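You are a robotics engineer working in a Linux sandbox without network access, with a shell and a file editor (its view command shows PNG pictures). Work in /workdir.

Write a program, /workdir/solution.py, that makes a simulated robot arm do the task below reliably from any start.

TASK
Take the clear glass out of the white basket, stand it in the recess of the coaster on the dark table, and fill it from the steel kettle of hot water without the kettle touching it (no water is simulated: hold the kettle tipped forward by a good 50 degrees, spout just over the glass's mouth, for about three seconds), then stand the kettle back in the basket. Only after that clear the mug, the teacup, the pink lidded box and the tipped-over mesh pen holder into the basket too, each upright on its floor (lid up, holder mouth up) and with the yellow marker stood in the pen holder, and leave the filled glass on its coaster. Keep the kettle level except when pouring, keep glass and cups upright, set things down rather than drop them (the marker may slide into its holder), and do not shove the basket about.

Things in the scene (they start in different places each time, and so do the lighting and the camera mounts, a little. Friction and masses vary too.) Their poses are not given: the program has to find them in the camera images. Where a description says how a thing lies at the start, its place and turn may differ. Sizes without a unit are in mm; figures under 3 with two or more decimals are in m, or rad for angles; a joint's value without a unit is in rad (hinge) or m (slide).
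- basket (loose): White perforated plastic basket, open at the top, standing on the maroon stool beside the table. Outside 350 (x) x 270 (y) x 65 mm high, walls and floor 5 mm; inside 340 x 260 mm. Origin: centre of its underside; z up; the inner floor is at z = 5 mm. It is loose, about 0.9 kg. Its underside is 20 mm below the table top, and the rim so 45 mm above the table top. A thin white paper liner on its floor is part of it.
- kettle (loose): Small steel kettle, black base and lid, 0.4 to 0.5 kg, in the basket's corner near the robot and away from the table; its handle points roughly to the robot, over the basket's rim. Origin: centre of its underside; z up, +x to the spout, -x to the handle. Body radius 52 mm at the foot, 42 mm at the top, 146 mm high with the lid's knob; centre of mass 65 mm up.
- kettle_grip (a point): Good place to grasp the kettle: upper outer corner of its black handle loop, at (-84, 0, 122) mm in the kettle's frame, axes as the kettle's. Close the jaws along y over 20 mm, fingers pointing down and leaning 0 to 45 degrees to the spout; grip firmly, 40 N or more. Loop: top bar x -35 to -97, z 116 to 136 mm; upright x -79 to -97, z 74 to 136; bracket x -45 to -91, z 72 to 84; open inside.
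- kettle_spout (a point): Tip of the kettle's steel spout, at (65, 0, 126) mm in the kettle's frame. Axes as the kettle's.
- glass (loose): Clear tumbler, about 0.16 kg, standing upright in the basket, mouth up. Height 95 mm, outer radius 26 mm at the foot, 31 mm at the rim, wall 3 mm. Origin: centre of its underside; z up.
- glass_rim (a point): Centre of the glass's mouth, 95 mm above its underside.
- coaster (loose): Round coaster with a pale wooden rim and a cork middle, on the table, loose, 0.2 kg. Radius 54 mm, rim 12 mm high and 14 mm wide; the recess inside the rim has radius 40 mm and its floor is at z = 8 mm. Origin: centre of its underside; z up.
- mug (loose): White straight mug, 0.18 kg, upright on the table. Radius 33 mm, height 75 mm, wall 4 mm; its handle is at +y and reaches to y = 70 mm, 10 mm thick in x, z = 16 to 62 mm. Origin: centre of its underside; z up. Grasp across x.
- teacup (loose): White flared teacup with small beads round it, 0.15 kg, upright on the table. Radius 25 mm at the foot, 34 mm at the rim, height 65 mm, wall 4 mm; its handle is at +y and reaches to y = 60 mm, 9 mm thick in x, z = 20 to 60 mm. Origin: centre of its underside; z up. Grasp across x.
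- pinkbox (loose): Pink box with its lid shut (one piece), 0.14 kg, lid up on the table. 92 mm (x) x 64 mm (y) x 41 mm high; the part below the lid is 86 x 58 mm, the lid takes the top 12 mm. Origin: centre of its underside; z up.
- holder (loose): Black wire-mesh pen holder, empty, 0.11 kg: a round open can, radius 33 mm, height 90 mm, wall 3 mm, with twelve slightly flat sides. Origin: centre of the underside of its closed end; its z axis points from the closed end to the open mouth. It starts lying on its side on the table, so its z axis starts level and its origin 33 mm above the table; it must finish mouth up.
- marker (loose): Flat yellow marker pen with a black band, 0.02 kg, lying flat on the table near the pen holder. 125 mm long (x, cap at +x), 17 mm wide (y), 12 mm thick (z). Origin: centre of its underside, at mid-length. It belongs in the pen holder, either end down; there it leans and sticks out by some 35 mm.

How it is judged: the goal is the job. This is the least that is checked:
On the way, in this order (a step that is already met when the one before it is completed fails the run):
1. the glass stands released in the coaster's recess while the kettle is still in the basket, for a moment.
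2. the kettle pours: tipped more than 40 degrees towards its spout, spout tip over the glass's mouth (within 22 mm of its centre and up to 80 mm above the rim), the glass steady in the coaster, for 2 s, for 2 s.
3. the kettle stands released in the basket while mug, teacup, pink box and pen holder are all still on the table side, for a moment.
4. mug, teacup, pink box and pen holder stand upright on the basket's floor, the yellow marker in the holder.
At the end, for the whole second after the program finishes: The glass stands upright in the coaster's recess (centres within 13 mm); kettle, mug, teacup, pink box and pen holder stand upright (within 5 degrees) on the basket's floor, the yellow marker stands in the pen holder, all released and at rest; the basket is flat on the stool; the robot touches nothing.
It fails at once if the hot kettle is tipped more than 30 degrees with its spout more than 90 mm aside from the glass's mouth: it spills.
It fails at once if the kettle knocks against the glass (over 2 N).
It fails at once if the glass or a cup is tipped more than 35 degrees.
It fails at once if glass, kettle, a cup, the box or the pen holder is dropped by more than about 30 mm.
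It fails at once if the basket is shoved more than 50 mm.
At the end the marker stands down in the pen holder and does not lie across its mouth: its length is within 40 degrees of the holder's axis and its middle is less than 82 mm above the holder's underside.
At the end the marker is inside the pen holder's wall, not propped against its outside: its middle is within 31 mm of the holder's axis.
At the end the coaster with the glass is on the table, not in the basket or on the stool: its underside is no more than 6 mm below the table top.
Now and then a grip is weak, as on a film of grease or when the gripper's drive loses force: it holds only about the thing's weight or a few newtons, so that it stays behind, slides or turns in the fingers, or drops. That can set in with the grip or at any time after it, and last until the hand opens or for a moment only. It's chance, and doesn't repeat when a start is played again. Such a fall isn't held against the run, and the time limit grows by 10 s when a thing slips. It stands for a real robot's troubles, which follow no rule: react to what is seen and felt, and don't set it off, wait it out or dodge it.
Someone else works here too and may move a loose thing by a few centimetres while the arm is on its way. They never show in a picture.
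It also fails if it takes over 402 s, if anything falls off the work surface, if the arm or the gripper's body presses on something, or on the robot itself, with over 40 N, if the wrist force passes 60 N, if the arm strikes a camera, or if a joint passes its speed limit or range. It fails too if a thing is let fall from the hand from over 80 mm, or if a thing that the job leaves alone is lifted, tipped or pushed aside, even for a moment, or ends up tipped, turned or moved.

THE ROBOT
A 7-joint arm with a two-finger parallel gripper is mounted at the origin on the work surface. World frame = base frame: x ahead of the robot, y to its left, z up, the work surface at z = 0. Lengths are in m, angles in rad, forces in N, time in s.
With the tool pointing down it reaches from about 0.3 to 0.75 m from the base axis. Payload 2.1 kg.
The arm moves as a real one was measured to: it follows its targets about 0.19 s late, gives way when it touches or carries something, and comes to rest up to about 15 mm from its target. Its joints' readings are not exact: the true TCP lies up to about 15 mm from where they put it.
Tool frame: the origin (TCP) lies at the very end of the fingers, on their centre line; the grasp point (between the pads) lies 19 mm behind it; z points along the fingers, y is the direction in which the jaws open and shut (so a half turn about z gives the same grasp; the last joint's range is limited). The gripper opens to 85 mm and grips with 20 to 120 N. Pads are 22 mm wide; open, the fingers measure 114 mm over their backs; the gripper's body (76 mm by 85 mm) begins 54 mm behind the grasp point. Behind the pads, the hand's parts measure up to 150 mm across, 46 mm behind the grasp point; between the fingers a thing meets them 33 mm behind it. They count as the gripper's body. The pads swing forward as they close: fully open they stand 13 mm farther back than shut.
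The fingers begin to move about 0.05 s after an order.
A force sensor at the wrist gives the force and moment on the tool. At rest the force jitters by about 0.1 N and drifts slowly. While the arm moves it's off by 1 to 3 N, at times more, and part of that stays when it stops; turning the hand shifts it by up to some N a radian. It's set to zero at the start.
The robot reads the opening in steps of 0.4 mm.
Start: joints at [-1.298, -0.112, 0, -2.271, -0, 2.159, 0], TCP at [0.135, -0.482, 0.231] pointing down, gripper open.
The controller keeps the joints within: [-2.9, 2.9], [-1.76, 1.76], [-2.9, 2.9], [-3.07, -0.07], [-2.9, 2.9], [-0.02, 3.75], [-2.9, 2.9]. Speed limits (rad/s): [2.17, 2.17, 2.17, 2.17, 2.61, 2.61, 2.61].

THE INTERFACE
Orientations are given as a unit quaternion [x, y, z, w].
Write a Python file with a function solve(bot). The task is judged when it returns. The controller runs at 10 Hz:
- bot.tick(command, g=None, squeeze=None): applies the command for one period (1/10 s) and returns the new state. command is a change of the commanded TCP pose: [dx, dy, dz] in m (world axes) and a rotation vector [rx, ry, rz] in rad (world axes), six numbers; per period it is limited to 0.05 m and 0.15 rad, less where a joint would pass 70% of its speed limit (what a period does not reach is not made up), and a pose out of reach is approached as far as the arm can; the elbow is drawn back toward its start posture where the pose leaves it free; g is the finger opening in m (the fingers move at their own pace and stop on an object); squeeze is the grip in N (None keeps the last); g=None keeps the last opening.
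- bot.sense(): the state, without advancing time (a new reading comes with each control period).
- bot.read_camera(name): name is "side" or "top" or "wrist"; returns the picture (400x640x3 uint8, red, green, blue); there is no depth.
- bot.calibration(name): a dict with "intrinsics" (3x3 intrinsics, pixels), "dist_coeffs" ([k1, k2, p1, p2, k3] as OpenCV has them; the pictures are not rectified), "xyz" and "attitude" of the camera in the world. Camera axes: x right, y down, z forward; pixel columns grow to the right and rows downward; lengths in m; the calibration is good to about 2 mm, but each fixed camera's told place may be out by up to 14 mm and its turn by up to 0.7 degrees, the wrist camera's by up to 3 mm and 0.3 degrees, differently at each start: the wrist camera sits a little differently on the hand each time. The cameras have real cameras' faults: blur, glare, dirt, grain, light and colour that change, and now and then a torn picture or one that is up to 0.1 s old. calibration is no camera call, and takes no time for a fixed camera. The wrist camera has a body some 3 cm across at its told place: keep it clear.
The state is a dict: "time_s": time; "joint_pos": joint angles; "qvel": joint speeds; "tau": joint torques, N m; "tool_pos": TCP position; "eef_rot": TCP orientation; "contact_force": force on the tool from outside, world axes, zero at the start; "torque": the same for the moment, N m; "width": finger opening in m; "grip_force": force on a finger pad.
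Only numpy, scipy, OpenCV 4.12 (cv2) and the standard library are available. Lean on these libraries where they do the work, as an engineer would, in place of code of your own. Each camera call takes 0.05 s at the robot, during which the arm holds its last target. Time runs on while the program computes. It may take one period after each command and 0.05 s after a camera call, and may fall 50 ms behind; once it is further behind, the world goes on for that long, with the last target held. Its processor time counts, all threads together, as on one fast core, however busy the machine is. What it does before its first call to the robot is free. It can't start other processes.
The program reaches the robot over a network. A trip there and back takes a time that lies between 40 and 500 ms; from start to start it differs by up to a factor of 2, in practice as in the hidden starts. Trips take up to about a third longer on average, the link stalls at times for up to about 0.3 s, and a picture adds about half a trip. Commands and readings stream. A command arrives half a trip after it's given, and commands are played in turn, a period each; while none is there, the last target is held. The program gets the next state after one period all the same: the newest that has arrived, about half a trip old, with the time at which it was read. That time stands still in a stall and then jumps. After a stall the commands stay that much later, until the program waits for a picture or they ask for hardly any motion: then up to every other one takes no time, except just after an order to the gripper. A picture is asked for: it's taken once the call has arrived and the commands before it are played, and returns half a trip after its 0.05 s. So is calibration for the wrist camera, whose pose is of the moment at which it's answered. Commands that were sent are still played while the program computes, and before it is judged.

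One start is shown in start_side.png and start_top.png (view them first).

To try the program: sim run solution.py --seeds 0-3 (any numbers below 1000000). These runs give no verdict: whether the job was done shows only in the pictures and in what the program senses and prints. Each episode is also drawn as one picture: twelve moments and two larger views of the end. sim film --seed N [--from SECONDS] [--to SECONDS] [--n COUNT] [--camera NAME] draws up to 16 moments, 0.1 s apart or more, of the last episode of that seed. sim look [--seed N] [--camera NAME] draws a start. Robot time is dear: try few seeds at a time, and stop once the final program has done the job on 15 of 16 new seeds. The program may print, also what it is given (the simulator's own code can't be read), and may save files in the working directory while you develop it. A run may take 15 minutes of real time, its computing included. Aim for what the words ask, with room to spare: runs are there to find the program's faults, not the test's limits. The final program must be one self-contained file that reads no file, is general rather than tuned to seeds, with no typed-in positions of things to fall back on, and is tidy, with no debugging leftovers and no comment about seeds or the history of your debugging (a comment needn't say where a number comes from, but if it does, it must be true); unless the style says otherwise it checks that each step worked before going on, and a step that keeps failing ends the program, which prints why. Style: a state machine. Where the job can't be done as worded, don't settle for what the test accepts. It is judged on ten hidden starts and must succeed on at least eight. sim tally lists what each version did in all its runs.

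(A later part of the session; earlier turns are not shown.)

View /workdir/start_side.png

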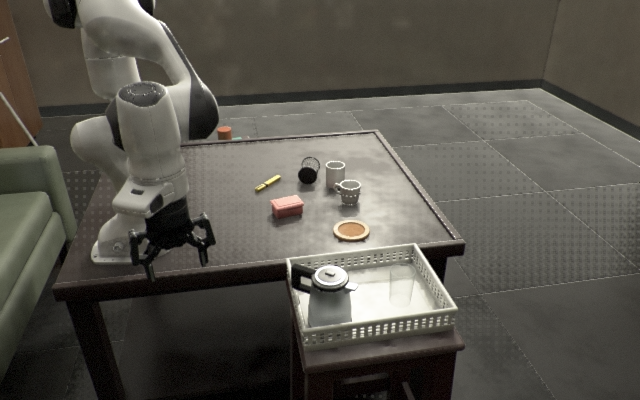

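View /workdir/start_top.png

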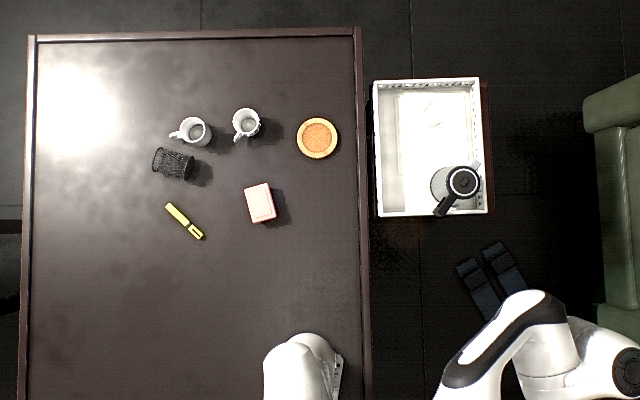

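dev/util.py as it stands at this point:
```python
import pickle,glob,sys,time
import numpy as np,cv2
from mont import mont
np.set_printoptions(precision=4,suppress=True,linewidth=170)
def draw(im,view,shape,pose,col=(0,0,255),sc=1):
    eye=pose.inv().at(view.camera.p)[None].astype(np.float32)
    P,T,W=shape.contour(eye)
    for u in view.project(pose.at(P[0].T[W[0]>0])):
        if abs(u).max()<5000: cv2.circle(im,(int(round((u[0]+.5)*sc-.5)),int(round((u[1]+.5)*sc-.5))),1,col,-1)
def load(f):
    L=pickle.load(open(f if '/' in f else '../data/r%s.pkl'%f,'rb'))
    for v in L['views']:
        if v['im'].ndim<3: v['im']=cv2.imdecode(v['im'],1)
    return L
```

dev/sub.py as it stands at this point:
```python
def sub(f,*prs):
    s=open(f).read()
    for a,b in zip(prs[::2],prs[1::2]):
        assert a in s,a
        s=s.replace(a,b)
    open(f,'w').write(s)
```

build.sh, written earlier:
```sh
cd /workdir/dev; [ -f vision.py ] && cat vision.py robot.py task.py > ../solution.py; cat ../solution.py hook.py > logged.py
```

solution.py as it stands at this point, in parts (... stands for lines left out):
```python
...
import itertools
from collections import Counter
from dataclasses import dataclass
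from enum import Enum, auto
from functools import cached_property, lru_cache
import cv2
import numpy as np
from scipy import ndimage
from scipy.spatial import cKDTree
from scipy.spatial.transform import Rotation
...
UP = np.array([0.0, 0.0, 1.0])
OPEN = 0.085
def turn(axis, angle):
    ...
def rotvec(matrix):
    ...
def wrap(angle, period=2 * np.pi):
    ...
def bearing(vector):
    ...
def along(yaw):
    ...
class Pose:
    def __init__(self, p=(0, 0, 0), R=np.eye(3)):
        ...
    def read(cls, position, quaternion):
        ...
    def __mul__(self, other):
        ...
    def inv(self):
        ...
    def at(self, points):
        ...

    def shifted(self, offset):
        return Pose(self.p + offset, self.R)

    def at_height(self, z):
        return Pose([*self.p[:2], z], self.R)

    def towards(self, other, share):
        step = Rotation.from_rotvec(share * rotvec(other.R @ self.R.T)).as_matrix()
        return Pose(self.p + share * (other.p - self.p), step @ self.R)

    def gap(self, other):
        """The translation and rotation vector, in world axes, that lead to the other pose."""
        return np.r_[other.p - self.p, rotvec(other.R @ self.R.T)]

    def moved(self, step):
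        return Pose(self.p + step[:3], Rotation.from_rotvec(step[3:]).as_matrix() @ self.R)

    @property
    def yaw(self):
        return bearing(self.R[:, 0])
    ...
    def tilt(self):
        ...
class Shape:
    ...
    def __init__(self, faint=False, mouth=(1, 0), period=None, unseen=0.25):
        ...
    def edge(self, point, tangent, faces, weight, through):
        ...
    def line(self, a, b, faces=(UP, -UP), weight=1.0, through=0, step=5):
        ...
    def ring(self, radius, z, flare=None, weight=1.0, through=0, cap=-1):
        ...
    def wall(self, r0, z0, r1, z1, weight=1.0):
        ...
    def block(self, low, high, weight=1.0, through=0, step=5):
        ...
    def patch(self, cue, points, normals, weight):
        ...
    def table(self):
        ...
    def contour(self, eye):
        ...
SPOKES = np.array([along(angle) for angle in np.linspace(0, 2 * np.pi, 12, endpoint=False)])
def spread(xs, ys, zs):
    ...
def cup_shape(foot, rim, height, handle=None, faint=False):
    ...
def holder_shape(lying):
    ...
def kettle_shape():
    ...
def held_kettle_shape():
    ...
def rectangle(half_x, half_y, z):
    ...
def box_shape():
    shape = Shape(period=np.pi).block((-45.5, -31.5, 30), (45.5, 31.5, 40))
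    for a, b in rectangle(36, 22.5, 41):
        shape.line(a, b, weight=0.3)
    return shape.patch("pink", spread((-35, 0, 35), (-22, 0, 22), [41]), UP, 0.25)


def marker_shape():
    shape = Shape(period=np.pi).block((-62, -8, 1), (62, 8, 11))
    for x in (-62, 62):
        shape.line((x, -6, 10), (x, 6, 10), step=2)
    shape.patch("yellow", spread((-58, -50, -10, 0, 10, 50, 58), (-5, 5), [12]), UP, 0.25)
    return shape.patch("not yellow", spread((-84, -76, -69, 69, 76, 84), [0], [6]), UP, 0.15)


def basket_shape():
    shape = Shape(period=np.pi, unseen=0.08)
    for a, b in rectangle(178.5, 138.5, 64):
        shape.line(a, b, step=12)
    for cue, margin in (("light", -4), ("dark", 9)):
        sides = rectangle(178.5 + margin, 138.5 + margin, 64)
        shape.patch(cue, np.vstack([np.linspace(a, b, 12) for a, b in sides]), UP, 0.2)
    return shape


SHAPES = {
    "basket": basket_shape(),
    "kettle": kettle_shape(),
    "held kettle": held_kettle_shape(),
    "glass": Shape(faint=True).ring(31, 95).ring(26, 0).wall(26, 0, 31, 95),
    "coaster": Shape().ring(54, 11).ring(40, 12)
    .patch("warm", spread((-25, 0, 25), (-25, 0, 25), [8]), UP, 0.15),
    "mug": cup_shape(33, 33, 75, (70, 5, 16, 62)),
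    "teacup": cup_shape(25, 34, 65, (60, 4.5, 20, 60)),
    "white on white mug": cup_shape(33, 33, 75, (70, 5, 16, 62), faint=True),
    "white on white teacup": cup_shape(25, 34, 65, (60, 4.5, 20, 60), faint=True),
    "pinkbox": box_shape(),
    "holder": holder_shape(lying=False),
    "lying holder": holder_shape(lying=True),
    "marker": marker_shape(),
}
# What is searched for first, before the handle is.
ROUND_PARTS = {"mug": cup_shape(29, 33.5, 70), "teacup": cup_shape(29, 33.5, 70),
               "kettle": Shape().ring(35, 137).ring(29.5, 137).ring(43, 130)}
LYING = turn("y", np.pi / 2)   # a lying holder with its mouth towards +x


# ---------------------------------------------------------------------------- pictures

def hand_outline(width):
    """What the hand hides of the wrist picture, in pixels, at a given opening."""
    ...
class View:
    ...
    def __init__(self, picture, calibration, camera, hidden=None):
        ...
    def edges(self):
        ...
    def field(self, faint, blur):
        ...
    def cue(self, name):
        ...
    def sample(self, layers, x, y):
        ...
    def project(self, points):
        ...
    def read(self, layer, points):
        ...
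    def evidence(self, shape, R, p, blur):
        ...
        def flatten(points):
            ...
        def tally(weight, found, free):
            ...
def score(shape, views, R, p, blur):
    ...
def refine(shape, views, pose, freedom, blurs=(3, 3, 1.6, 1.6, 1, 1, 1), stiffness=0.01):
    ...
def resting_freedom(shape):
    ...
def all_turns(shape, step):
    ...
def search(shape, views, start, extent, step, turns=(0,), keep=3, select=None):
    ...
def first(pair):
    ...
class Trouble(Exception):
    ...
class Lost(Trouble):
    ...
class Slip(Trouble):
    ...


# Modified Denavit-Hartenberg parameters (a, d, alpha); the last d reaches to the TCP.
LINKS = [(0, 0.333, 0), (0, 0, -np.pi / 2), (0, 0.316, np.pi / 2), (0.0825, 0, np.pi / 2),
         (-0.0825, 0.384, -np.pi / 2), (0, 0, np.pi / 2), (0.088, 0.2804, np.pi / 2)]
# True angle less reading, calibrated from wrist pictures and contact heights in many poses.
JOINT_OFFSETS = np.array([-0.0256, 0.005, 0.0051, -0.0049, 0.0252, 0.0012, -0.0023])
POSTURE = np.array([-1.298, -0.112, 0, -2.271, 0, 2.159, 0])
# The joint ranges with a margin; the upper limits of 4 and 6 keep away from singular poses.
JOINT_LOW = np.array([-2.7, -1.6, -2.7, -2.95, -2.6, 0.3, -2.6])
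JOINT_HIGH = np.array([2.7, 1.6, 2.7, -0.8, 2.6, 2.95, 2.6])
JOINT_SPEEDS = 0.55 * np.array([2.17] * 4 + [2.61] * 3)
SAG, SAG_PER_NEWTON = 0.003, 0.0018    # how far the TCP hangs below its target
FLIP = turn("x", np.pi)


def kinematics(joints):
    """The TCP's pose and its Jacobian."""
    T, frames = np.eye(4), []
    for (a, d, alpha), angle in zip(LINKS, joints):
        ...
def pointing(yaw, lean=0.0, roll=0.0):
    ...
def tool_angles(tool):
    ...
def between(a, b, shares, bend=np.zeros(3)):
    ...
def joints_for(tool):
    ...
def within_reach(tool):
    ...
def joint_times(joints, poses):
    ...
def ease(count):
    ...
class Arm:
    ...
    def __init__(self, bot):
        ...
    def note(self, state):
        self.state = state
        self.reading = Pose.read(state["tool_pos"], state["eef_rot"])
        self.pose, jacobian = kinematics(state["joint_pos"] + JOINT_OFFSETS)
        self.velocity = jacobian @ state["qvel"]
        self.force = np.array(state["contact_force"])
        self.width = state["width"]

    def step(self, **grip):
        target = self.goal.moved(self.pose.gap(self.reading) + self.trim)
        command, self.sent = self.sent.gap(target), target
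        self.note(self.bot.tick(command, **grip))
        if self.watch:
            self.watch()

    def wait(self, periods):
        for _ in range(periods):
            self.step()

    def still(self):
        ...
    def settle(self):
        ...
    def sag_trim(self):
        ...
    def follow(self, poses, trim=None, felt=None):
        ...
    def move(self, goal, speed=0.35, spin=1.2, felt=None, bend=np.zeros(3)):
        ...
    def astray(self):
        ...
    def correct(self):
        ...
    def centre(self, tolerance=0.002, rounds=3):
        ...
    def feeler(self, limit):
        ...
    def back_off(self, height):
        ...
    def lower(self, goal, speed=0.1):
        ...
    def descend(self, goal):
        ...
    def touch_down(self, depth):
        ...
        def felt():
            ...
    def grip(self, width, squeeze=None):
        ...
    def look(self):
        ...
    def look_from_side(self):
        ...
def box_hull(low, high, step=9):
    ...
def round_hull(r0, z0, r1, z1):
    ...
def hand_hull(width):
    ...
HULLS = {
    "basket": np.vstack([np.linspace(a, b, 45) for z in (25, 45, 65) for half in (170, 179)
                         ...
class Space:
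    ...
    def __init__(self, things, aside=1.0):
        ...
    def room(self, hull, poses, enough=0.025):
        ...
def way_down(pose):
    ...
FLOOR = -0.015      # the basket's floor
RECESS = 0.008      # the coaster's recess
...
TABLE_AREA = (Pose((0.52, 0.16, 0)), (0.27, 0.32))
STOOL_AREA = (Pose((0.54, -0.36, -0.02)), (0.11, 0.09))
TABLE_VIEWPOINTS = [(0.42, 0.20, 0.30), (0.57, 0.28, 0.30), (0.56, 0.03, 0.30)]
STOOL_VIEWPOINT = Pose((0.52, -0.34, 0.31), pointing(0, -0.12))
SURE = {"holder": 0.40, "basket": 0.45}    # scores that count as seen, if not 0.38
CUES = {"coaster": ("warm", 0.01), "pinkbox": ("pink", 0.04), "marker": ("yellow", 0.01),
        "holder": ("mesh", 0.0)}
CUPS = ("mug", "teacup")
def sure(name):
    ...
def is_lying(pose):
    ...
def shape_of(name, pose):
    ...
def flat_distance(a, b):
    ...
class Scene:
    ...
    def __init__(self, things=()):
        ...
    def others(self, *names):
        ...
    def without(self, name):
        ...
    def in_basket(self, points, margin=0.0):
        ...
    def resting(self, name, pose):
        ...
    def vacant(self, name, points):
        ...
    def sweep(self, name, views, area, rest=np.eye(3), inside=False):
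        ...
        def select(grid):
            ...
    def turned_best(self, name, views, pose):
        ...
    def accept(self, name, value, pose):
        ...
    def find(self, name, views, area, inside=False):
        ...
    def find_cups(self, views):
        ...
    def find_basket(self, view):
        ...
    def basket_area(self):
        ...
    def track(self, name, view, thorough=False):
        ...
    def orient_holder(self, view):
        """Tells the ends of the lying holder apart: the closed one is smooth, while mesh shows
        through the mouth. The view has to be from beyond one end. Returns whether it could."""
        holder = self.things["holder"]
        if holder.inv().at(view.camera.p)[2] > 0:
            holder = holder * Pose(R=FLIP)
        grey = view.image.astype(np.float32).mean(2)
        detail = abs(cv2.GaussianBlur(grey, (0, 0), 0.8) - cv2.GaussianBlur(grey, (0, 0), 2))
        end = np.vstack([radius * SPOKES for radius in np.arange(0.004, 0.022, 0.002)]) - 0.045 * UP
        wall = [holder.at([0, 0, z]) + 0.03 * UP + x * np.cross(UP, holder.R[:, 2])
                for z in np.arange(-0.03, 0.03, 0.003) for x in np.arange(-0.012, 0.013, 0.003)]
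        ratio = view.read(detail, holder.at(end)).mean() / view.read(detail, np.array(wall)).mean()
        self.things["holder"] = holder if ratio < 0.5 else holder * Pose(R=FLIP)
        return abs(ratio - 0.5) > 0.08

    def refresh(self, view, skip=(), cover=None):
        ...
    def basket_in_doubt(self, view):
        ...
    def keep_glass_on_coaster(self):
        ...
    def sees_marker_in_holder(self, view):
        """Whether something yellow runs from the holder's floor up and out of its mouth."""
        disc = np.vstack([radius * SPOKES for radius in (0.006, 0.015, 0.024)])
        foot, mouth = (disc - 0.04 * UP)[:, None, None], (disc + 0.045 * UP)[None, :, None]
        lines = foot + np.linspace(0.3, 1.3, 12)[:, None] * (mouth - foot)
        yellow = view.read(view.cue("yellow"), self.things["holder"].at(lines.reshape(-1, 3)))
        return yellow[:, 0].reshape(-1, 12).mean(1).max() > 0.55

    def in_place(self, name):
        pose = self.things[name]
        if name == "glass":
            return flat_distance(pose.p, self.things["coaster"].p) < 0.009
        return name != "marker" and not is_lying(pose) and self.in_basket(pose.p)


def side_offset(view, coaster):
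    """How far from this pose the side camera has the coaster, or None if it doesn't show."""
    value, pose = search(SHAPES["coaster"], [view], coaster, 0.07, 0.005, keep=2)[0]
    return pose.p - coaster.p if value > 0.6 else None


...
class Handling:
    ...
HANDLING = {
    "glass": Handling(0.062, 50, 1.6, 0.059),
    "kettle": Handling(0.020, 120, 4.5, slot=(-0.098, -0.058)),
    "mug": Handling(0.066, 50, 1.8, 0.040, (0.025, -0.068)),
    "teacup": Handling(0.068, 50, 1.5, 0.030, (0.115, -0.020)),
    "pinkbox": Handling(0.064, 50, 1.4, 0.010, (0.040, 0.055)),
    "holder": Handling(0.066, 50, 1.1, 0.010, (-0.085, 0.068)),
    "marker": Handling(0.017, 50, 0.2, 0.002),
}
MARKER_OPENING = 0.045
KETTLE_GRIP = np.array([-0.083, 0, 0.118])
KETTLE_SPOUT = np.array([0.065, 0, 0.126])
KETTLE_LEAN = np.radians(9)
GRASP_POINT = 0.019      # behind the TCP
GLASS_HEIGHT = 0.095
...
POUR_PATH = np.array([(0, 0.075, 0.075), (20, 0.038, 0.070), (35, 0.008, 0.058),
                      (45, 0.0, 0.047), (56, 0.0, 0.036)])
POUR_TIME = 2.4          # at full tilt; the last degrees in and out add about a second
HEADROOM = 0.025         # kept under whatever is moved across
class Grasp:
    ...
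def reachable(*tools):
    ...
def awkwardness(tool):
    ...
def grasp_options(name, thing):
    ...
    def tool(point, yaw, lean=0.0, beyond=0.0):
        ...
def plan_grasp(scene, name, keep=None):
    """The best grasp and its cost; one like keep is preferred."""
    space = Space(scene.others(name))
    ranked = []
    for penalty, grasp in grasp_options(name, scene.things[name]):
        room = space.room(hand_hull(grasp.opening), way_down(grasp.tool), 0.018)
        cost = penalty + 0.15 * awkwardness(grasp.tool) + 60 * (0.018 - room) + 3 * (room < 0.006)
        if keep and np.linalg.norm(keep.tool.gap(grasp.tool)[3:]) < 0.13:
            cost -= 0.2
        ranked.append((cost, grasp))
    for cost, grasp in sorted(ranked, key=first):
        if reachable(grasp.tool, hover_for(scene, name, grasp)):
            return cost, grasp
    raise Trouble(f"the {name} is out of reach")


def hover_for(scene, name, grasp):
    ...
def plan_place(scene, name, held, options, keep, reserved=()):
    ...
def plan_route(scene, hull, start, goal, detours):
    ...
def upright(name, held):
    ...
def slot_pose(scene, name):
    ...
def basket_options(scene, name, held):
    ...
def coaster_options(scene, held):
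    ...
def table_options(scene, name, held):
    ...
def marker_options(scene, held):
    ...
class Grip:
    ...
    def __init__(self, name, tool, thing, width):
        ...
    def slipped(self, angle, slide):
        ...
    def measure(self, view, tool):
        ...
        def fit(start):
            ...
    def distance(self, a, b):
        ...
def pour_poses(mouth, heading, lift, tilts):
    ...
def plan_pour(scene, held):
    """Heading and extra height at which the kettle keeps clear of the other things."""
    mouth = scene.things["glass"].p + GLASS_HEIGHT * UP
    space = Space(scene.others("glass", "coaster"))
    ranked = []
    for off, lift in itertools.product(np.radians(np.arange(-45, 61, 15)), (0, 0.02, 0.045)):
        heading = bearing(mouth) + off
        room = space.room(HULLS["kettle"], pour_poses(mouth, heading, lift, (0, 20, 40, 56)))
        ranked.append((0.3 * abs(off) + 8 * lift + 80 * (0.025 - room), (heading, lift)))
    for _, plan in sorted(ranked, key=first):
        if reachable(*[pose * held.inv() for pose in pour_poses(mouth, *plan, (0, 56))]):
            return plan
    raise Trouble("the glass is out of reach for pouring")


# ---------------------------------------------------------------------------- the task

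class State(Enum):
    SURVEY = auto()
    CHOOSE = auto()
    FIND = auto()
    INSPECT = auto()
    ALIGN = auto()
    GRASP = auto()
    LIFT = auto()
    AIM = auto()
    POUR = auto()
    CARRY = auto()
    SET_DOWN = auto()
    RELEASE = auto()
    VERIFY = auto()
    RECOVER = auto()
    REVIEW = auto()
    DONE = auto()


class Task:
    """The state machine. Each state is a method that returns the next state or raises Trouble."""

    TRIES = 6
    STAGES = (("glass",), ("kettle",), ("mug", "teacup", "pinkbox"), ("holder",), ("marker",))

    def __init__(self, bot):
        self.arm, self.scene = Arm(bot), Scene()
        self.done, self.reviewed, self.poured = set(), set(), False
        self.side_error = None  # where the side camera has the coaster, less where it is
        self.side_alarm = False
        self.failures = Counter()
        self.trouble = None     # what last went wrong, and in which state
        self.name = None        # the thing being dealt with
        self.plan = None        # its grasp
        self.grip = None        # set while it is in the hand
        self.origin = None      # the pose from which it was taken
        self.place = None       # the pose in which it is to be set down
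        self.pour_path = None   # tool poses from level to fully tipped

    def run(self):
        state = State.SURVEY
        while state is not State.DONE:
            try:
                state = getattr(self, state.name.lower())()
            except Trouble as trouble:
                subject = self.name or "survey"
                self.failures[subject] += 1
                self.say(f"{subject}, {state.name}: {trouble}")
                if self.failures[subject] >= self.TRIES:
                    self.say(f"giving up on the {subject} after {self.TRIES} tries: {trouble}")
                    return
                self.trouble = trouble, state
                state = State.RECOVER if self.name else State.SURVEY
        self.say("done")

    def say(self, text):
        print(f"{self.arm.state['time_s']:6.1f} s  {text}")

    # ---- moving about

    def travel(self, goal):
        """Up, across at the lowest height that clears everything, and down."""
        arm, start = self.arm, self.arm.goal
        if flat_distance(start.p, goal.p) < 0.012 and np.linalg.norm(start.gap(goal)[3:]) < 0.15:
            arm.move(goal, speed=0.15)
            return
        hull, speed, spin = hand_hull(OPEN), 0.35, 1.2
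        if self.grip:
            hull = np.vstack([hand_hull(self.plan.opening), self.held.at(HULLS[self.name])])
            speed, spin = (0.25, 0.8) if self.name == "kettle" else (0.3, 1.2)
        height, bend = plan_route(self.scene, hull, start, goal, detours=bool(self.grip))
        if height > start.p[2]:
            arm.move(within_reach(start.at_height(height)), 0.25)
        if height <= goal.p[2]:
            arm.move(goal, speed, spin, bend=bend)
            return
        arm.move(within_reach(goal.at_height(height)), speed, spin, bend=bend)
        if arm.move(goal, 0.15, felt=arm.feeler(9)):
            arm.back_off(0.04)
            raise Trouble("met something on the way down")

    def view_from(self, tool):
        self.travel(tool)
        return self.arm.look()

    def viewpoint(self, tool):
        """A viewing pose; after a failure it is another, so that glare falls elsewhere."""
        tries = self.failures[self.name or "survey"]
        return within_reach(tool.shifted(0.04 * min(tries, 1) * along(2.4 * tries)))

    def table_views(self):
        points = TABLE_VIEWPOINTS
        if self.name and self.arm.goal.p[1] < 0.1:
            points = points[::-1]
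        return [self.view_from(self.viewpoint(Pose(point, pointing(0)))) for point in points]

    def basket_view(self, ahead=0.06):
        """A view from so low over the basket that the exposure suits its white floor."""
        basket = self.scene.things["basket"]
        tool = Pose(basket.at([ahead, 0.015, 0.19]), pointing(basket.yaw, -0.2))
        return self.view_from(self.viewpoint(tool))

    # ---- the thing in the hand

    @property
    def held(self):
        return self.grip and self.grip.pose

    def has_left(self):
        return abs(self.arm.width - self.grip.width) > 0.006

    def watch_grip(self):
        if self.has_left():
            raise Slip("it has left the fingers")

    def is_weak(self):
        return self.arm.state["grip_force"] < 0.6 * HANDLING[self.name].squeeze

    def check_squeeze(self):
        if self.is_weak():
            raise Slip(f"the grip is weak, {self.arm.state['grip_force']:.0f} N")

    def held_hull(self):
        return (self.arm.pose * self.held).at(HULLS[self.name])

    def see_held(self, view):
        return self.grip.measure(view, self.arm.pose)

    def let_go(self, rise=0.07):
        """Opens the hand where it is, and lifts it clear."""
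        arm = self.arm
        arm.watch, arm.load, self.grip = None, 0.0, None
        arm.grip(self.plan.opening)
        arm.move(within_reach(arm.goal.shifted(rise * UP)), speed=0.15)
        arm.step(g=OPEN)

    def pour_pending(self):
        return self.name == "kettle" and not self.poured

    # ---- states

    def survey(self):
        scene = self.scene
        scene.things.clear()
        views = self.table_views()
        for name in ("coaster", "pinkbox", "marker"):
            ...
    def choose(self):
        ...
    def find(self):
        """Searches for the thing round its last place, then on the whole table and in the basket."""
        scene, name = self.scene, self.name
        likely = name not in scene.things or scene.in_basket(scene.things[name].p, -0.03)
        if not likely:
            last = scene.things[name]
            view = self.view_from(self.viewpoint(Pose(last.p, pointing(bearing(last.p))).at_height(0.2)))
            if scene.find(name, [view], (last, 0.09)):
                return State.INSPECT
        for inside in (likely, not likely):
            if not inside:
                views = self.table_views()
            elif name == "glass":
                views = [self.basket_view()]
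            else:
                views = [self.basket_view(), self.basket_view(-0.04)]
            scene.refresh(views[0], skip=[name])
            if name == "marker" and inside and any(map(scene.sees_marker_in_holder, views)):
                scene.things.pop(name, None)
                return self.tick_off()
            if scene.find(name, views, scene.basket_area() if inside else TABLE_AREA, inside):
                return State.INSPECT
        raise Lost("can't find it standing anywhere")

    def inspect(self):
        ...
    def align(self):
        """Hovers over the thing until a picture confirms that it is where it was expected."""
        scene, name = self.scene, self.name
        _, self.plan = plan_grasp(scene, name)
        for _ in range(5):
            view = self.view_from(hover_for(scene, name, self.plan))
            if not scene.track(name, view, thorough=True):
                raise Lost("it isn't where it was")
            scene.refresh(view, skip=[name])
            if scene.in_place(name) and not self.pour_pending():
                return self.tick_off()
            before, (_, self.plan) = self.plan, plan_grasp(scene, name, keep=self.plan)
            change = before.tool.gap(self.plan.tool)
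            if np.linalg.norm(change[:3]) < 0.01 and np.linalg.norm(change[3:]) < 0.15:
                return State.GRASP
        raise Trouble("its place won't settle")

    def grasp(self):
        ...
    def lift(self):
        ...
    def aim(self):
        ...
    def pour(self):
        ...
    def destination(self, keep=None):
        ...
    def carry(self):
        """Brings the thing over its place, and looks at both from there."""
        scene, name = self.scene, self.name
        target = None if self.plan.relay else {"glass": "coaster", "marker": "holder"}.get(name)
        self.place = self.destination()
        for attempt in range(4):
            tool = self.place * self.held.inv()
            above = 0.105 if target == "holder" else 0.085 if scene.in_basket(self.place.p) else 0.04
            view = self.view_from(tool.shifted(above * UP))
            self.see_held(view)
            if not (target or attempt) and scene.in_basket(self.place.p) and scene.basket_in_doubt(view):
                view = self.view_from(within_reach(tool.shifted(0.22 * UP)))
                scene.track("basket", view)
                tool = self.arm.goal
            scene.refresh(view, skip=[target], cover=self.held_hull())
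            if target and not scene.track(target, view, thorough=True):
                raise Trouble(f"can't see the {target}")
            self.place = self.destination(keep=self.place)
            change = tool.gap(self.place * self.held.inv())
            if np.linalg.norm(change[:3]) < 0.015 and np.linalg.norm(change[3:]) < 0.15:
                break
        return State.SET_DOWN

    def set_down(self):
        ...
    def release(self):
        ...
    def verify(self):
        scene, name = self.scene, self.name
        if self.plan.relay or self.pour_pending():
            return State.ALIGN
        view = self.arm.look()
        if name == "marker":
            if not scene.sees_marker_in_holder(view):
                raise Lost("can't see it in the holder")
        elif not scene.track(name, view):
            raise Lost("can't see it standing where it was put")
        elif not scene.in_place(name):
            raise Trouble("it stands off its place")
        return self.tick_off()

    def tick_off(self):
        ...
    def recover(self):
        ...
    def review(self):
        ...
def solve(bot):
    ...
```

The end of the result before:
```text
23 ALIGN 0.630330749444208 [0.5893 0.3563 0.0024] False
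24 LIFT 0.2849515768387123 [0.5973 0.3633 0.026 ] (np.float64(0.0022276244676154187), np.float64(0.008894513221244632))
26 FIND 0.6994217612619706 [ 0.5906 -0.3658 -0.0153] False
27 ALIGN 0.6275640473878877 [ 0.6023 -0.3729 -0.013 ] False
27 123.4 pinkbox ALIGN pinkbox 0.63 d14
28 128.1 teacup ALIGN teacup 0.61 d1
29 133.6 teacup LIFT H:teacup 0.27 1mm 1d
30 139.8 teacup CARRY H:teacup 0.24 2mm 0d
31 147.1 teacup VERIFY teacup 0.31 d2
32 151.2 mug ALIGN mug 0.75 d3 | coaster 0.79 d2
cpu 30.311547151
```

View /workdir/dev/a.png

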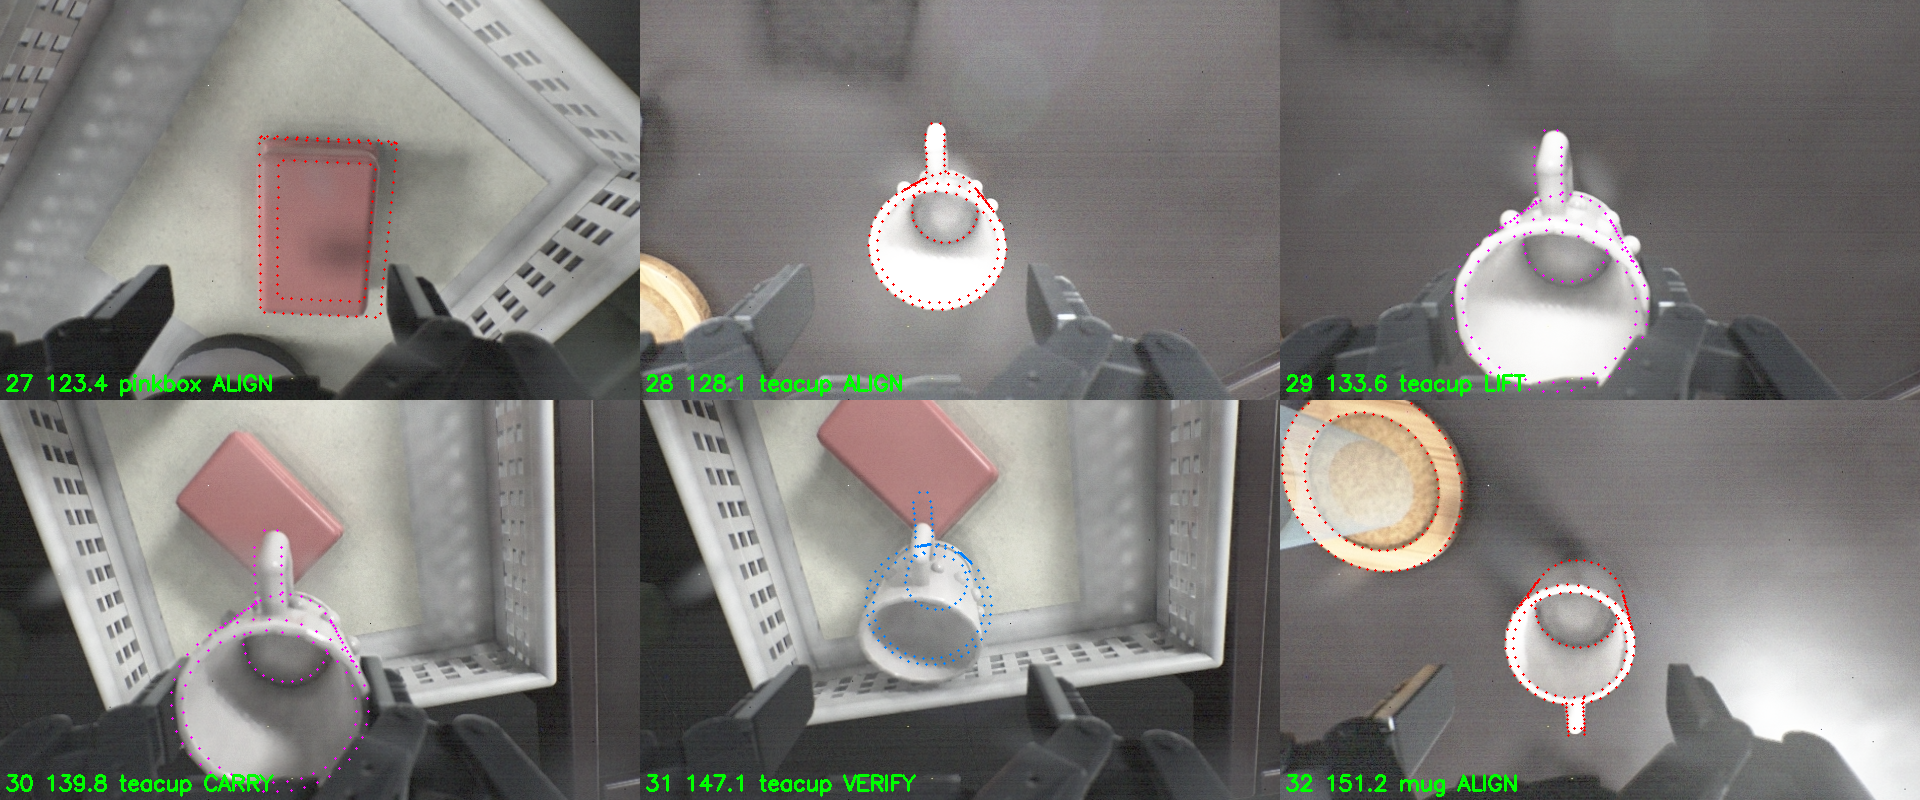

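```bash
cd /workdir/dev; cat > t10.py <<'E'
from util import *
from collections import defaultdict
D=defaultdict(list)
for f in sorted(glob.glob('../data/r3*.pkl')):
    L=pickle.load(open(f,'rb'))
    for j,n,sc,p,R,h in L['fits']:
        v=L['views'][j]
        if not h and (v['st']=='VERIFY' and n==v['name'] or v['st']=='REVIEW'): D[v['st'],n].append(round(float(sc),2))
    T=[t for t in L['ticks'] if t['st']=='POUR']
    import sys; sys.path.insert(0,'..')
    from scipy.spatial.transform import Rotation as Ro
    a=np.array([np.degrees(np.arccos(-Ro.from_quat(t['eef_rot']).as_matrix()[2,2])) for t in T]);tt=np.array([t['time_s'] for t in T])
    a=a+9
    print(f, 'max %.1f'%a.max(), 'over50 %.1f'%np.ptp(tt[a>50]), 'force',sorted([round(float(np.linalg.norm(t['contact_force']))) for t in L['ticks']])[-4:])
for k,v in D.items(): print(k,sorted(v))
E
python3 t10.py
```

```text
../data/r311123.pkl max 54.9 over50 3.5 force [8, 8, 8, 11]
../data/r316338.pkl max 55.6 over50 5.5 force [7, 7, 8, 12]
../data/r319035.pkl max 55.2 over50 5.1 force [7, 7, 7, 8]
../data/r323091.pkl max 56.1 over50 3.8 force [10, 10, 10, 10]
../data/r330445.pkl max 56.8 over50 5.0 force [7, 7, 7, 7]
../data/r334781.pkl max 56.7 over50 5.7 force [8, 8, 8, 8]
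../data/r335923.pkl max 55.0 over50 3.5 force [8, 9, 10, 10]
../data/r343739.pkl max 56.9 over50 5.4 force [8, 8, 8, 39]
../data/r346880.pkl max 56.8 over50 5.6 force [10, 10, 10, 10]
../data/r352268.pkl max 56.5 over50 3.8 force [7, 7, 8, 9]
../data/r354075.pkl max 55.0 over50 3.7 force [37, 38, 38, 38]
../data/r357905.pkl max 55.6 over50 3.7 force [7, 7, 7, 13]
('VERIFY', 'glass') [0.66, 0.67, 0.69, 0.69, 0.7, 0.7, 0.71, 0.71, 0.72, 0.72, 0.75, 0.76]
('VERIFY', 'kettle') [0.56, 0.57, 0.59, 0.6, 0.61, 0.61, 0.61, 0.61, 0.62, 0.63, 0.64, 0.65]
('VERIFY', 'mug') [0.59, 0.61, 0.62, 0.66, 0.67, 0.68, 0.68, 0.69, 0.72, 0.72, 0.74, 0.78]
('VERIFY', 'pinkbox') [0.67, 0.69, 0.7, 0.71, 0.72, 0.73, 0.73, 0.74, 0.75, 0.77, 0.78]
('VERIFY', 'teacup') [0.31, 0.65, 0.67, 0.68, 0.69, 0.69, 0.69, 0.69, 0.69, 0.7, 0.7, 0.72]
('VERIFY', 'holder') [0.49, 0.54, 0.55, 0.58, 0.59, 0.6, 0.6, 0.61, 0.62, 0.62, 0.67, 0.69]
('REVIEW', 'kettle') [0.68, 0.69, 0.71, 0.71, 0.72, 0.72, 0.72, 0.73, 0.75, 0.76]
('REVIEW', 'mug') [0.42, 0.69, 0.7, 0.73, 0.73, 0.75, 0.76, 0.77, 0.79, 0.82]
('REVIEW', 'teacup') [0.4, 0.64, 0.67, 0.69, 0.7, 0.71, 0.72, 0.72, 0.74, 0.79]
('REVIEW', 'pinkbox') [0.5, 0.71, 0.72, 0.72, 0.73, 0.73, 0.73, 0.74, 0.75, 0.8]
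('REVIEW', 'basket') [0.88]
```

```bash
cd /workdir/dev; python3 - <<'E'
from sub import sub
sub('vision.py',
'''    def towards(self, other, share):
        step = Rotation.from_rotvec(share * rotvec(other.R @ self.R.T)).as_matrix()
        return Pose(self.p + share * (other.p - self.p), step @ self.R)

''','',
'''    def moved(self, step):''','''    def near(self, other, distance, angle=0.15):
        gap = self.gap(other)
        return np.linalg.norm(gap[:3]) < distance and np.linalg.norm(gap[3:]) < angle

    def moved(self, step):''',
'''def marker_shape():''','''def fallen_box_shapes():
    """The box with its lid down, and on its long side."""
    upturned = Shape(period=np.pi).block((-42.5, -28.5, 13), (42.5, 28.5, 40))
    for a, b in rectangle(45.5, 31.5, 11):
        upturned.line(a, b, weight=0.3)
    sideways = Shape(period=np.pi).block((-44.5, -20, 2), (44.5, 20, 61))
    return [upturned.patch("pink", spread((-35, 0, 35), (-22, 0, 22), [41]), UP, 0.25),
            sideways.patch("pink", spread((-35, 0, 35), (-14, 0, 14), [61]), UP, 0.25)]


def marker_shape():''',
'''LYING = turn''','''FALLEN_BOX = fallen_box_shapes()
LYING = turn''')
sub('robot.py',
'''FLIP = turn''','''PRESSING = 18                          # a wrist force that no step of the job needs
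FLIP = turn''',
'''    def step(self, **grip):
        target = self.goal.moved(self.pose.gap(self.reading) + self.trim)
        command, self.sent = self.sent.gap(target), target
        self.note(self.bot.tick(command, **grip))
        if self.watch:
            self.watch()
''','''    def send(self, **grip):
        target = self.goal.moved(self.pose.gap(self.reading) + self.trim)
        command, self.sent = self.sent.gap(target), target
        self.note(self.bot.tick(command, **grip))

    def step(self, **grip):
        """One period. The hand gives way if two readings running say that it is pressing."""
        time, force = self.state["time_s"], self.force
        self.send(**grip)
        if self.state["time_s"] > time and np.linalg.norm([force, self.force], axis=1).min() > PRESSING:
            self.goal = self.pose.shifted(0.02 * self.force / np.linalg.norm(self.force))
            self.trim, self.rested = self.sag_trim(), False
            for _ in range(10):
                self.send()
            raise Trouble("the hand pressed on something")
        if self.watch:
            self.watch()
''',
'''        detail = abs(cv2.GaussianBlur(grey, (0, 0), 0.8) - cv2.GaussianBlur(grey, (0, 0), 2))
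        end = np.vstack([radius * SPOKES for radius in np.arange(0.004, 0.022, 0.002)]) - 0.045 * UP
''','''        detail = (cv2.GaussianBlur(grey, (0, 0), 1) - cv2.GaussianBlur(grey, (0, 0), 2)) ** 2
        grain = np.median(cv2.blur(detail, (15, 15))[:250])
        end = np.vstack([radius * SPOKES for radius in np.arange(0.004, 0.021, 0.002)]) - 0.045 * UP
''',
'''        ratio = view.read(detail, holder.at(end)).mean() / view.read(detail, np.array(wall)).mean()
        self.things["holder"] = holder if ratio < 0.5 else holder * Pose(R=FLIP)
        return abs(ratio - 0.5) > 0.08
''','''        on_end, on_wall = (max(view.read(detail, points).mean() - grain, 1e-3)
                           for points in (holder.at(end), np.array(wall)))
        ratio = np.sqrt(on_end / on_wall)
        self.things["holder"] = holder if ratio < 0.43 else holder * Pose(R=FLIP)
        return abs(ratio - 0.43) > 0.04
''',
'''    def in_place(self, name):''','''    def stands_true(self, name, view):
        """A stricter test than being seen, for a thing that may lean or have fallen over."""
        pose = self.things[name]
        shape = shape_of(name, pose)
        rivals = [search(fallen, [view], pose, 0.021, 0.003, (-0.05, 0, 0.05), 2)[0][0]
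                  for fallen in FALLEN_BOX if name == "pinkbox"]
        return refine(shape, [view], pose, resting_freedom(shape))[0] > max([sure(name), *rivals])

    def in_place(self, name):''',
'coaster, 0.07, 0.005, keep=2','coaster, 0.09, 0.005, keep=2')
sub('hook.py','c,.07,','c,.09,')
sub('task.py',
'''    """The best grasp and its cost; one like keep is preferred."""''',
'''    """The cost of the best grasp, and that grasp or None; one like keep is preferred."""''',
'''        room = space.room(hand_hull(grasp.opening), way_down(grasp.tool), 0.018)
        cost''','''        hand = hand_hull(grasp.opening)
        room = space.room(hand, way_down(grasp.tool), 0.018)
        if room < 0.005 and space.room(hand[hand[:, 2] < -0.057], way_down(grasp.tool)) < 0.005:
            continue    # the fingers may feel their way, but the hand's body must pass
        cost''',
'''    raise Trouble(f"the {name} is out of reach")


def hover_for''','''    return np.inf, None


def hover_for''',
'''        self.failures = Counter()
''','''        self.slipped = set()    # things on which the grip has been weak or lost
        self.failures = Counter()
''',
'''    def table_views(self):''','''    def viewpoint_over(self, thing):
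        return self.viewpoint(Pose(thing.p, pointing(bearing(thing.p))).at_height(0.2))

    def table_views(self):''',
'''self.view_from(self.viewpoint(Pose(last.p, pointing(bearing(last.p))).at_height(0.2)))''','self.view_from(self.viewpoint_over(last))',
'''    def watch_grip(self):
''','''    def watch_grip(self):
        if self.has_left() or self.is_weak():
            self.slipped.add(self.name)
''',
'''    # ---- states
''','''    def is_placed(self, view):
        scene, name = self.scene, self.name
        return scene.in_place(name) and (name not in self.slipped or scene.stands_true(name, view))

    # ---- states
''',
'''            view = self.view_from(hover_for(scene, name, self.plan))
''','''            view = self.view_from(hover_for(scene, name, self.plan) if self.plan
                                  else self.viewpoint_over(scene.things[name]))
''',
'''            if scene.in_place(name) and not self.pour_pending():''','''            if not self.pour_pending() and self.is_placed(view):''',
'''            change = before.tool.gap(self.plan.tool)
            if np.linalg.norm(change[:3]) < 0.01 and np.linalg.norm(change[3:]) < 0.15:
''','''            if not self.plan:
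                raise Trouble("there is no room or reach to grasp it")
            if before and before.tool.near(self.plan.tool, 0.01):
''',
'''            change = tool.gap(self.place * self.held.inv())
            if np.linalg.norm(change[:3]) < 0.015 and np.linalg.norm(change[3:]) < 0.15:
''','''            if tool.near(self.place * self.held.inv(), 0.015):
''',
'''        elif not scene.in_place(name):
            raise Trouble("it stands off its place")''','''        elif not self.is_placed(view):
            raise Trouble("it doesn't stand upright in its place")''')
E
grep -n "towards(" *.py | head; cd ..; sh dev/build.sh; python3 -m pyflakes solution.py 2>&1 | head; awk 'length>100' solution.py | wc -l; awk 'length>110' solution.py | wc -l; cat dev/mock.py | head -70
```

```text
injected.py:69:    def towards(self, other, share):
logged.py:69:    def towards(self, other, share):
30
1
from util import *
sys.path.insert(0,'..')
import solution as S
from solution import *
class Bot:
    def __init__(s): s.q=POSTURE.copy();s.T=kinematics(s.q)[0];s.t=0;s.w=.085;s.worst=0;s.err=0
    def sense(s):
        P=kinematics(s.q)[0]
        return dict(time_s=s.t,joint_pos=s.q.copy(),qvel=np.zeros(7),tool_pos=P.p,eef_rot=Rotation.from_matrix(P.R).as_quat(),contact_force=np.zeros(3),width=s.w,grip_force=120)
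    def calibration(s,n): s.t+=.4;return dict(xyz=s.T.p,attitude=[0,0,0,1])
    def tick(s,c,g=None,squeeze=None):
        s.t+=.1;s.T=s.T.moved(c);q0=s.q.copy()
        s.q=s.q
        for i in range(4):
            P,J=kinematics(s.q);pull=.01*(POSTURE-s.q)*np.array([0,1,1,1,1,1,0])
            s.q=s.q+pull+J.T@np.linalg.solve(J@J.T+1e-5*np.eye(6),P.gap(s.T)-J@pull)
        v=(abs(s.q-q0)*10/np.array([2.17]*4+[2.61]*3)).max()
        if v>.68 or abs(c[3:]).max()>.15: print('    FAST',round(s.t,1),v,(s.q-q0)*10)
        if (s.q<JOINT_LOW-.1).any() or (s.q>JOINT_HIGH+.1).any(): print('    LIMIT',round(s.t,1),s.q)
        if g is not None: s.w=g if g>0 else HANDLING[task.name].width
        return s.sense()
def look(a): a.wait(4);a.bot.t+=1.;return None
Arm.look_from_side=lambda a:None;S.side_offset=lambda*a:None;Scene.sees_marker_in_holder=lambda*a:True;Scene.basket_in_doubt=lambda*a:False;Arm.look=look;Scene.track=lambda *a,**k:True;Scene.refresh=lambda *a,**k:None;Task.see_held=lambda *a:(0,0);Scene.orient_holder=lambda*a:True
def td(a,depth,weight=0): a.move(a.goal.shifted(-UP*.014),.015);a.settle();return True
S.SAG=S.SAG_PER_NEWTON=0
Arm.touch_down=td
def survey(t):
    t.table_views();t.view_from(STOOL_VIEWPOINT);t.scene.things=dict(things);t.basket_view();return State.CHOOSE
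Task.survey=survey
for st in('grasp','release'):
    def wrapf(f,st=st):
        def g(t):
            tool=t.plan.tool if st=='grasp' else t.arm.goal
            sp=Space(t.scene.others(t.name));r=sp.room(hand_hull(t.plan.opening),way_down(tool),.05)
            print('   ',st,t.name,t.plan.relay,np.round(tool.p*1000),np.round(np.degrees(tool_angles(tool))),'room %.0f'%(r*1000), (np.round(t.scene.things['basket'].inv().at(t.place.p)*1000),'%.0f'%(1000*sp.room(HULLS[t.name],[t.place],.05))) if st=='release' else '')
            return f(t)
        return g
    setattr(Task,st,wrapf(getattr(Task,st)))
for f in sorted(glob.glob('../data/sc_*'))[int(sys.argv[1]):int(sys.argv[2])]:
    things=pickle.load(open(f,'rb'));print(f)
    if len(things)<9: continue
    h=things['holder']
    if h.R[1,2]<0: things['holder']=h*Pose(R=FLIP)
    t0=time.process_time();task=Task(Bot());task.run();print(time.process_time()-t0)
```

```bash
cd /workdir; awk 'length>105 {print FILENAME": "FNR": "$0}' dev/vision.py dev/robot.py dev/task.py; python3 - <<'E'
import ast,re,collections
src=open('solution.py').read();t=ast.parse(src)
words=collections.Counter(re.findall(r'\w+',src))
for n in ast.walk(t):
    names=[]
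    if isinstance(n,(ast.FunctionDef,ast.ClassDef)): names=[n.name]
    elif isinstance(n,ast.Name) and isinstance(n.ctx,ast.Store): names=[n.id]
    elif isinstance(n,ast.Attribute) and isinstance(n.ctx,ast.Store): names=[n.attr]
    elif isinstance(n,ast.alias): names=[n.asname or n.name]
    elif isinstance(n,ast.arg): names=[n.arg]
    for x in names:
        if words[x]<2: print('unused',x)
E
cd dev; python3 mock.py 2 5 2>&1 | tail -70; python3 - <<'E'
from util import *
sys.path.insert(0,'..')
from solution import *
for f in ('354075','311123','343739'):
    L=load(f)
    for j,n,sc,p,R,h in L['fits']:
        v=L['views'][j]
        if h or n!=v['name']: continue
        view=View(v['im'],v['cal'],Pose(*v['cam']),v['hidden']);s=Scene({k:Pose(*x) for k,x in v['things'].items()});s.things[n]=s.resting(n,Pose(p,R))
        if v['st']=='VERIFY' or (v['st']=='ALIGN' and n=='pinkbox'): print(f,n,v['st'],s.stands_true(n,view))
        if v['st']=='INSPECT': print(f,'orient',s.orient_holder(view),s.things[n].R[:,2])
E
```

```text
dev/task.py: 143:             if all(pose.at(hull)[:, 2].min() > HEADROOM and space.room(hull, [pose], HEADROOM) == HEADROOM
dev/task.py: 168:     yaws = basket.yaw + np.radians({"kettle": [-20, -35, -50, -70, -90, -110, 10, 30], "pinkbox": [0, -90]}.get(
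dev/task.py: 725:             self.done -= {name for name in unsure if not (scene.track(name, view) and scene.in_place(name))}
unused __mul__
unused POSTURE
unused choose
unused inspect
unused aim
unused set_down
unused recover
unused review
  73.0 s  kettle is in place
    grasp mug False [450. 191.  40.] [35. -0. -0.] room 43 
    release mug False [ 569. -412.   25.] [-36.   0.   0.] room 19 (array([ 25., -56.,   5.]), '35')
  96.4 s  mug is in place
    grasp teacup False [613. 203.  30.] [-37.   0.  -0.] room 16 
    release teacup False [ 663. -373.   15.] [-16.  -0.   0.] room 24 (array([115.,  -8.,   5.]), '22')
 120.6 s  teacup is in place
    grasp pinkbox False [641. 305.  10.] [11. -0. -0.] room 25 
    release pinkbox False [ 567. -288.   -5.] [-96.  -0.   0.] room 31 (array([10., 67.,  5.]), '17')
 145.8 s  pinkbox is in place
    grasp holder True [551. 372.  15.] [54. -0. -0.] room 50 
    release holder True [439. 136.  15.] [57. -0. -0.] room 50 (array([-160.,  475.,   53.]), '50')
    grasp holder False [448. 150.  22.] [ 57. -45.  -0.] room 41 
    release holder False [ 483. -290.   47.] [-96.  45.  -0.] room 22 (array([-73.,  68.,  50.]), '18')
 191.1 s  holder is in place
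    grasp marker False [438. 343.  10.] [ 70. -45.  -0.] room 50 
    release marker False [ 481. -272.   96.] [-60.  45.  -0.] room 16 (array([-69.,  63.,  84.]), '3')
 218.0 s  marker is in place
 223.3 s  done
11.874221604
../data/sc_f323091.pkl
    grasp glass False [ 598. -363.   44.] [-31.  -0.  -0.] room 50 
    release glass False [514.  23.  67.] [ 3.  0. -0.] room 30 (array([-51., 356.,  28.]), '5')
  33.4 s  glass is in place
    grasp kettle False [ 371. -316.   84.] [-52.   9.  -0.] room 44 
  56.2 s  poured at 56 deg, spout 0 mm aside and 36 mm above the mouth
    release kettle False [ 401. -305.   84.] [-77.   9.  -0.] room 44 (array([-98., -58.,   5.]), '21')
  73.0 s  kettle is in place
    grasp mug False [631. 261.  40.] [87. -0. -0.] room 50 
    release mug False [ 542. -396.   25.] [-37.   0.   0.] room 19 (array([ 25., -56.,   5.]), '35')
  97.8 s  mug is in place
    grasp teacup False [456. 119.  30.] [-61.  -0.  -0.] room 27 
    release teacup False [ 637. -359.   15.] [-17.  -0.   0.] room 24 (array([115.,  -8.,   5.]), '22')
 121.3 s  teacup is in place
    grasp pinkbox False [585. 124.  10.] [-18.  -0.  -0.] room 16 
    release pinkbox False [ 541. -272.   -5.] [-97.  -0.   0.] room 31 (array([10., 67.,  5.]), '17')
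 144.0 s  pinkbox is in place
    grasp holder False [479. 272.  22.] [ 39. -45.  -0.] room 44 
    release holder False [ 457. -272.   47.] [-97.  45.  -0.] room 22 (array([-73.,  68.,  50.]), '18')
 173.6 s  holder is in place
    grasp marker False [405. 350.  10.] [ 42. -45.  -0.] room 50 
    release marker False [ 455. -255.   96.] [-60.  45.  -0.] room 16 (array([-69.,  63.,  84.]), '3')
 199.8 s  marker is in place
 205.1 s  done
10.760160076
../data/sc_f330445.pkl
    grasp glass False [ 599. -297.   44.] [-26.  -0.  -0.] room 23 
    release glass False [536.  13.  67.] [ 1.  0. -0.] room 50 (array([-37., 354.,  28.]), '5')
  33.0 s  glass is in place
    grasp kettle False [ 381. -309.   84.] [-58.   9.  -0.] room 45 
  56.0 s  poured at 56 deg, spout 0 mm aside and 36 mm above the mouth
    release kettle False [ 413. -313.   84.] [-76.   9.  -0.] room 44 (array([-98., -58.,   5.]), '21')
  72.7 s  kettle is in place
    grasp mug False [627. 268.  40.] [30. -0. -0.] room 22 
    release mug False [ 555. -402.   25.] [-36.  -0.   0.] room 19 (array([ 25., -56.,   5.]), '35')
  96.6 s  mug is in place
    grasp teacup False [419. 165.  30.] [-30.  -0.  -0.] room 50 
    release teacup False [ 650. -363.   15.] [-16.   0.   0.] room 24 (array([115.,  -8.,   5.]), '22')
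 120.8 s  teacup is in place
    grasp pinkbox False [686. 159.  10.] [-53.   0.  -0.] room 50 
    release pinkbox False [ 553. -278.   -5.] [-96.   0.   0.] room 31 (array([10., 67.,  5.]), '17')
 143.0 s  pinkbox is in place
    grasp holder False [505. 358.  22.] [ 84. -45.  -0.] room 50 
    release holder False [ 469. -279.   47.] [-96.  45.  -0.] room 22 (array([-73.,  68.,  50.]), '18')
 174.0 s  holder is in place
    grasp marker False [371. 365.  10.] [ 55. -45.  -0.] room 50 
    release marker False [ 467. -262.   96.] [-60.  45.  -0.] room 16 (array([-69.,  63.,  84.]), '3')
 200.4 s  marker is in place
 205.7 s  done
6.138646623
354075 glass VERIFY True
354075 kettle VERIFY True
354075 pinkbox ALIGN True
354075 pinkbox ALIGN False
354075 teacup VERIFY False
354075 mug VERIFY True
354075 orient True [0.6987 0.7154 0.    ]
354075 orient True [0.6852 0.7283 0.    ]
354075 holder VERIFY True
311123 glass VERIFY True
311123 kettle VERIFY True
311123 mug VERIFY True
311123 pinkbox ALIGN True
311123 pinkbox ALIGN True
311123 pinkbox ALIGN True
311123 pinkbox VERIFY True
311123 teacup VERIFY True
311123 orient True [0.8755 0.4832 0.    ]
311123 orient True [0.8724 0.4887 0.    ]
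311123 holder VERIFY True
343739 glass VERIFY True
343739 kettle VERIFY True
343739 teacup VERIFY True
343739 mug VERIFY True
343739 pinkbox ALIGN True
343739 pinkbox VERIFY True
343739 orient True [0.6521 0.7582 0.    ]
343739 holder VERIFY True
```

```bash
cd /workdir/dev; python3 - <<'E'
from sub import sub
sub('robot.py','POSTURE = np.array([-1.298, -0.112, 0, -2.271, 0, 2.159, 0])\n','')
sub('mock.py','class Bot:','POSTURE = np.array([-1.298, -0.112, 0, -2.271, 0, 2.159, 0])\nclass Bot:')
sub('task.py',
'''            if all(pose.at(hull)[:, 2].min() > HEADROOM and space.room(hull, [pose], HEADROOM) == HEADROOM
''','''            if all(pose.at(hull)[:, 2].min() > HEADROOM
                   and space.room(hull, [pose], HEADROOM) == HEADROOM
''',
'''    yaws = basket.yaw + np.radians({"kettle": [-20, -35, -50, -70, -90, -110, 10, 30], "pinkbox": [0, -90]}.get(
        name, np.arange(-110, 51, 20)))
''','''    degrees = {"kettle": [-20, -35, -50, -70, -90, -110, 10, 30], "pinkbox": [0, -90]}
    yaws = basket.yaw + np.radians(degrees.get(name, np.arange(-110, 51, 20)))
''',
'''            self.done -= {name for name in unsure if not (scene.track(name, view) and scene.in_place(name))}
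''','''            self.done -= {name for name in unsure
                          if not (scene.track(name, view) and scene.in_place(name))}
''')
E
cd ..; sh dev/build.sh; python3 -c "import solution"; sim run solution.py --seeds 100-103
```

```text
seed 100: ran (242.99 s, 5.27 s of it while the program computed)
  peaks (forces smoothed over 0.04 s; joint_speed as a share of its limit): {'wrist_N': 10.55, 'joint_speed': 0.45}
  printed:
      37.1 s  glass is in place
      62.9 s  poured at 55 deg, spout 2 mm aside and 37 mm above the mouth
      81.4 s  kettle is in place
     106.2 s  mug is in place
     130.2 s  pinkbox is in place
     157.7 s  teacup is in place
     206.9 s  holder is in place
     236.6 s  marker is in place
     241.5 s  done
seed 101: ran (212.24 s, 5.67 s of it while the program computed)
  peaks (forces smoothed over 0.04 s; joint_speed as a share of its limit): {'wrist_N': 8.45, 'joint_speed': 0.52}
  printed:
      36.7 s  glass is in place
      60.6 s  poured at 56 deg, spout 1 mm aside and 37 mm above the mouth
      76.9 s  kettle is in place
      98.9 s  pinkbox is in place
     123.7 s  mug is in place
     147.5 s  teacup is in place
     178.6 s  holder is in place
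     205.8 s  marker is in place
     210.7 s  done
seed 102: ran (208.17 s, 5.17 s of it while the program computed)
  peaks (forces smoothed over 0.04 s; joint_speed as a share of its limit): {'wrist_N': 8.98, 'joint_speed': 0.49}; upsets: ['coaster was moved 26 mm at 26.4 s']
  printed:
      37.8 s  glass is in place
      60.4 s  poured at 55 deg, spout 3 mm aside and 37 mm above the mouth
      76.8 s  kettle is in place
      97.7 s  pinkbox is in place
     121.8 s  mug is in place
     144.2 s  teacup is in place
     174.3 s  holder is in place
     202.1 s  marker is in place
     206.7 s  done
seed 103: ran (213.48 s, 5.07 s of it while the program computed)
  peaks (forces smoothed over 0.04 s; joint_speed as a share of its limit): {'wrist_N': 10.66, 'joint_speed': 0.54}; upsets: ['coaster was moved 18 mm at 17.3 s']
  printed:
      33.9 s  glass is in place
      56.8 s  poured at 56 deg, spout 1 mm aside and 37 mm above the mouth
      73.5 s  kettle is in place
      98.0 s  teacup is in place
     123.7 s  mug is in place
     146.0 s  pinkbox is in place
     178.4 s  holder is in place
     207.2 s  marker is in place
     212.0 s  done
seed 100 drawn, picture: /workdir/pics/film_27_100.png
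seed 101 drawn, picture: /workdir/pics/film_27_101.png
seed 102 drawn, picture: /workdir/pics/film_27_102.png
seed 103 drawn, picture: /workdir/pics/film_27_103.png
4 run
```

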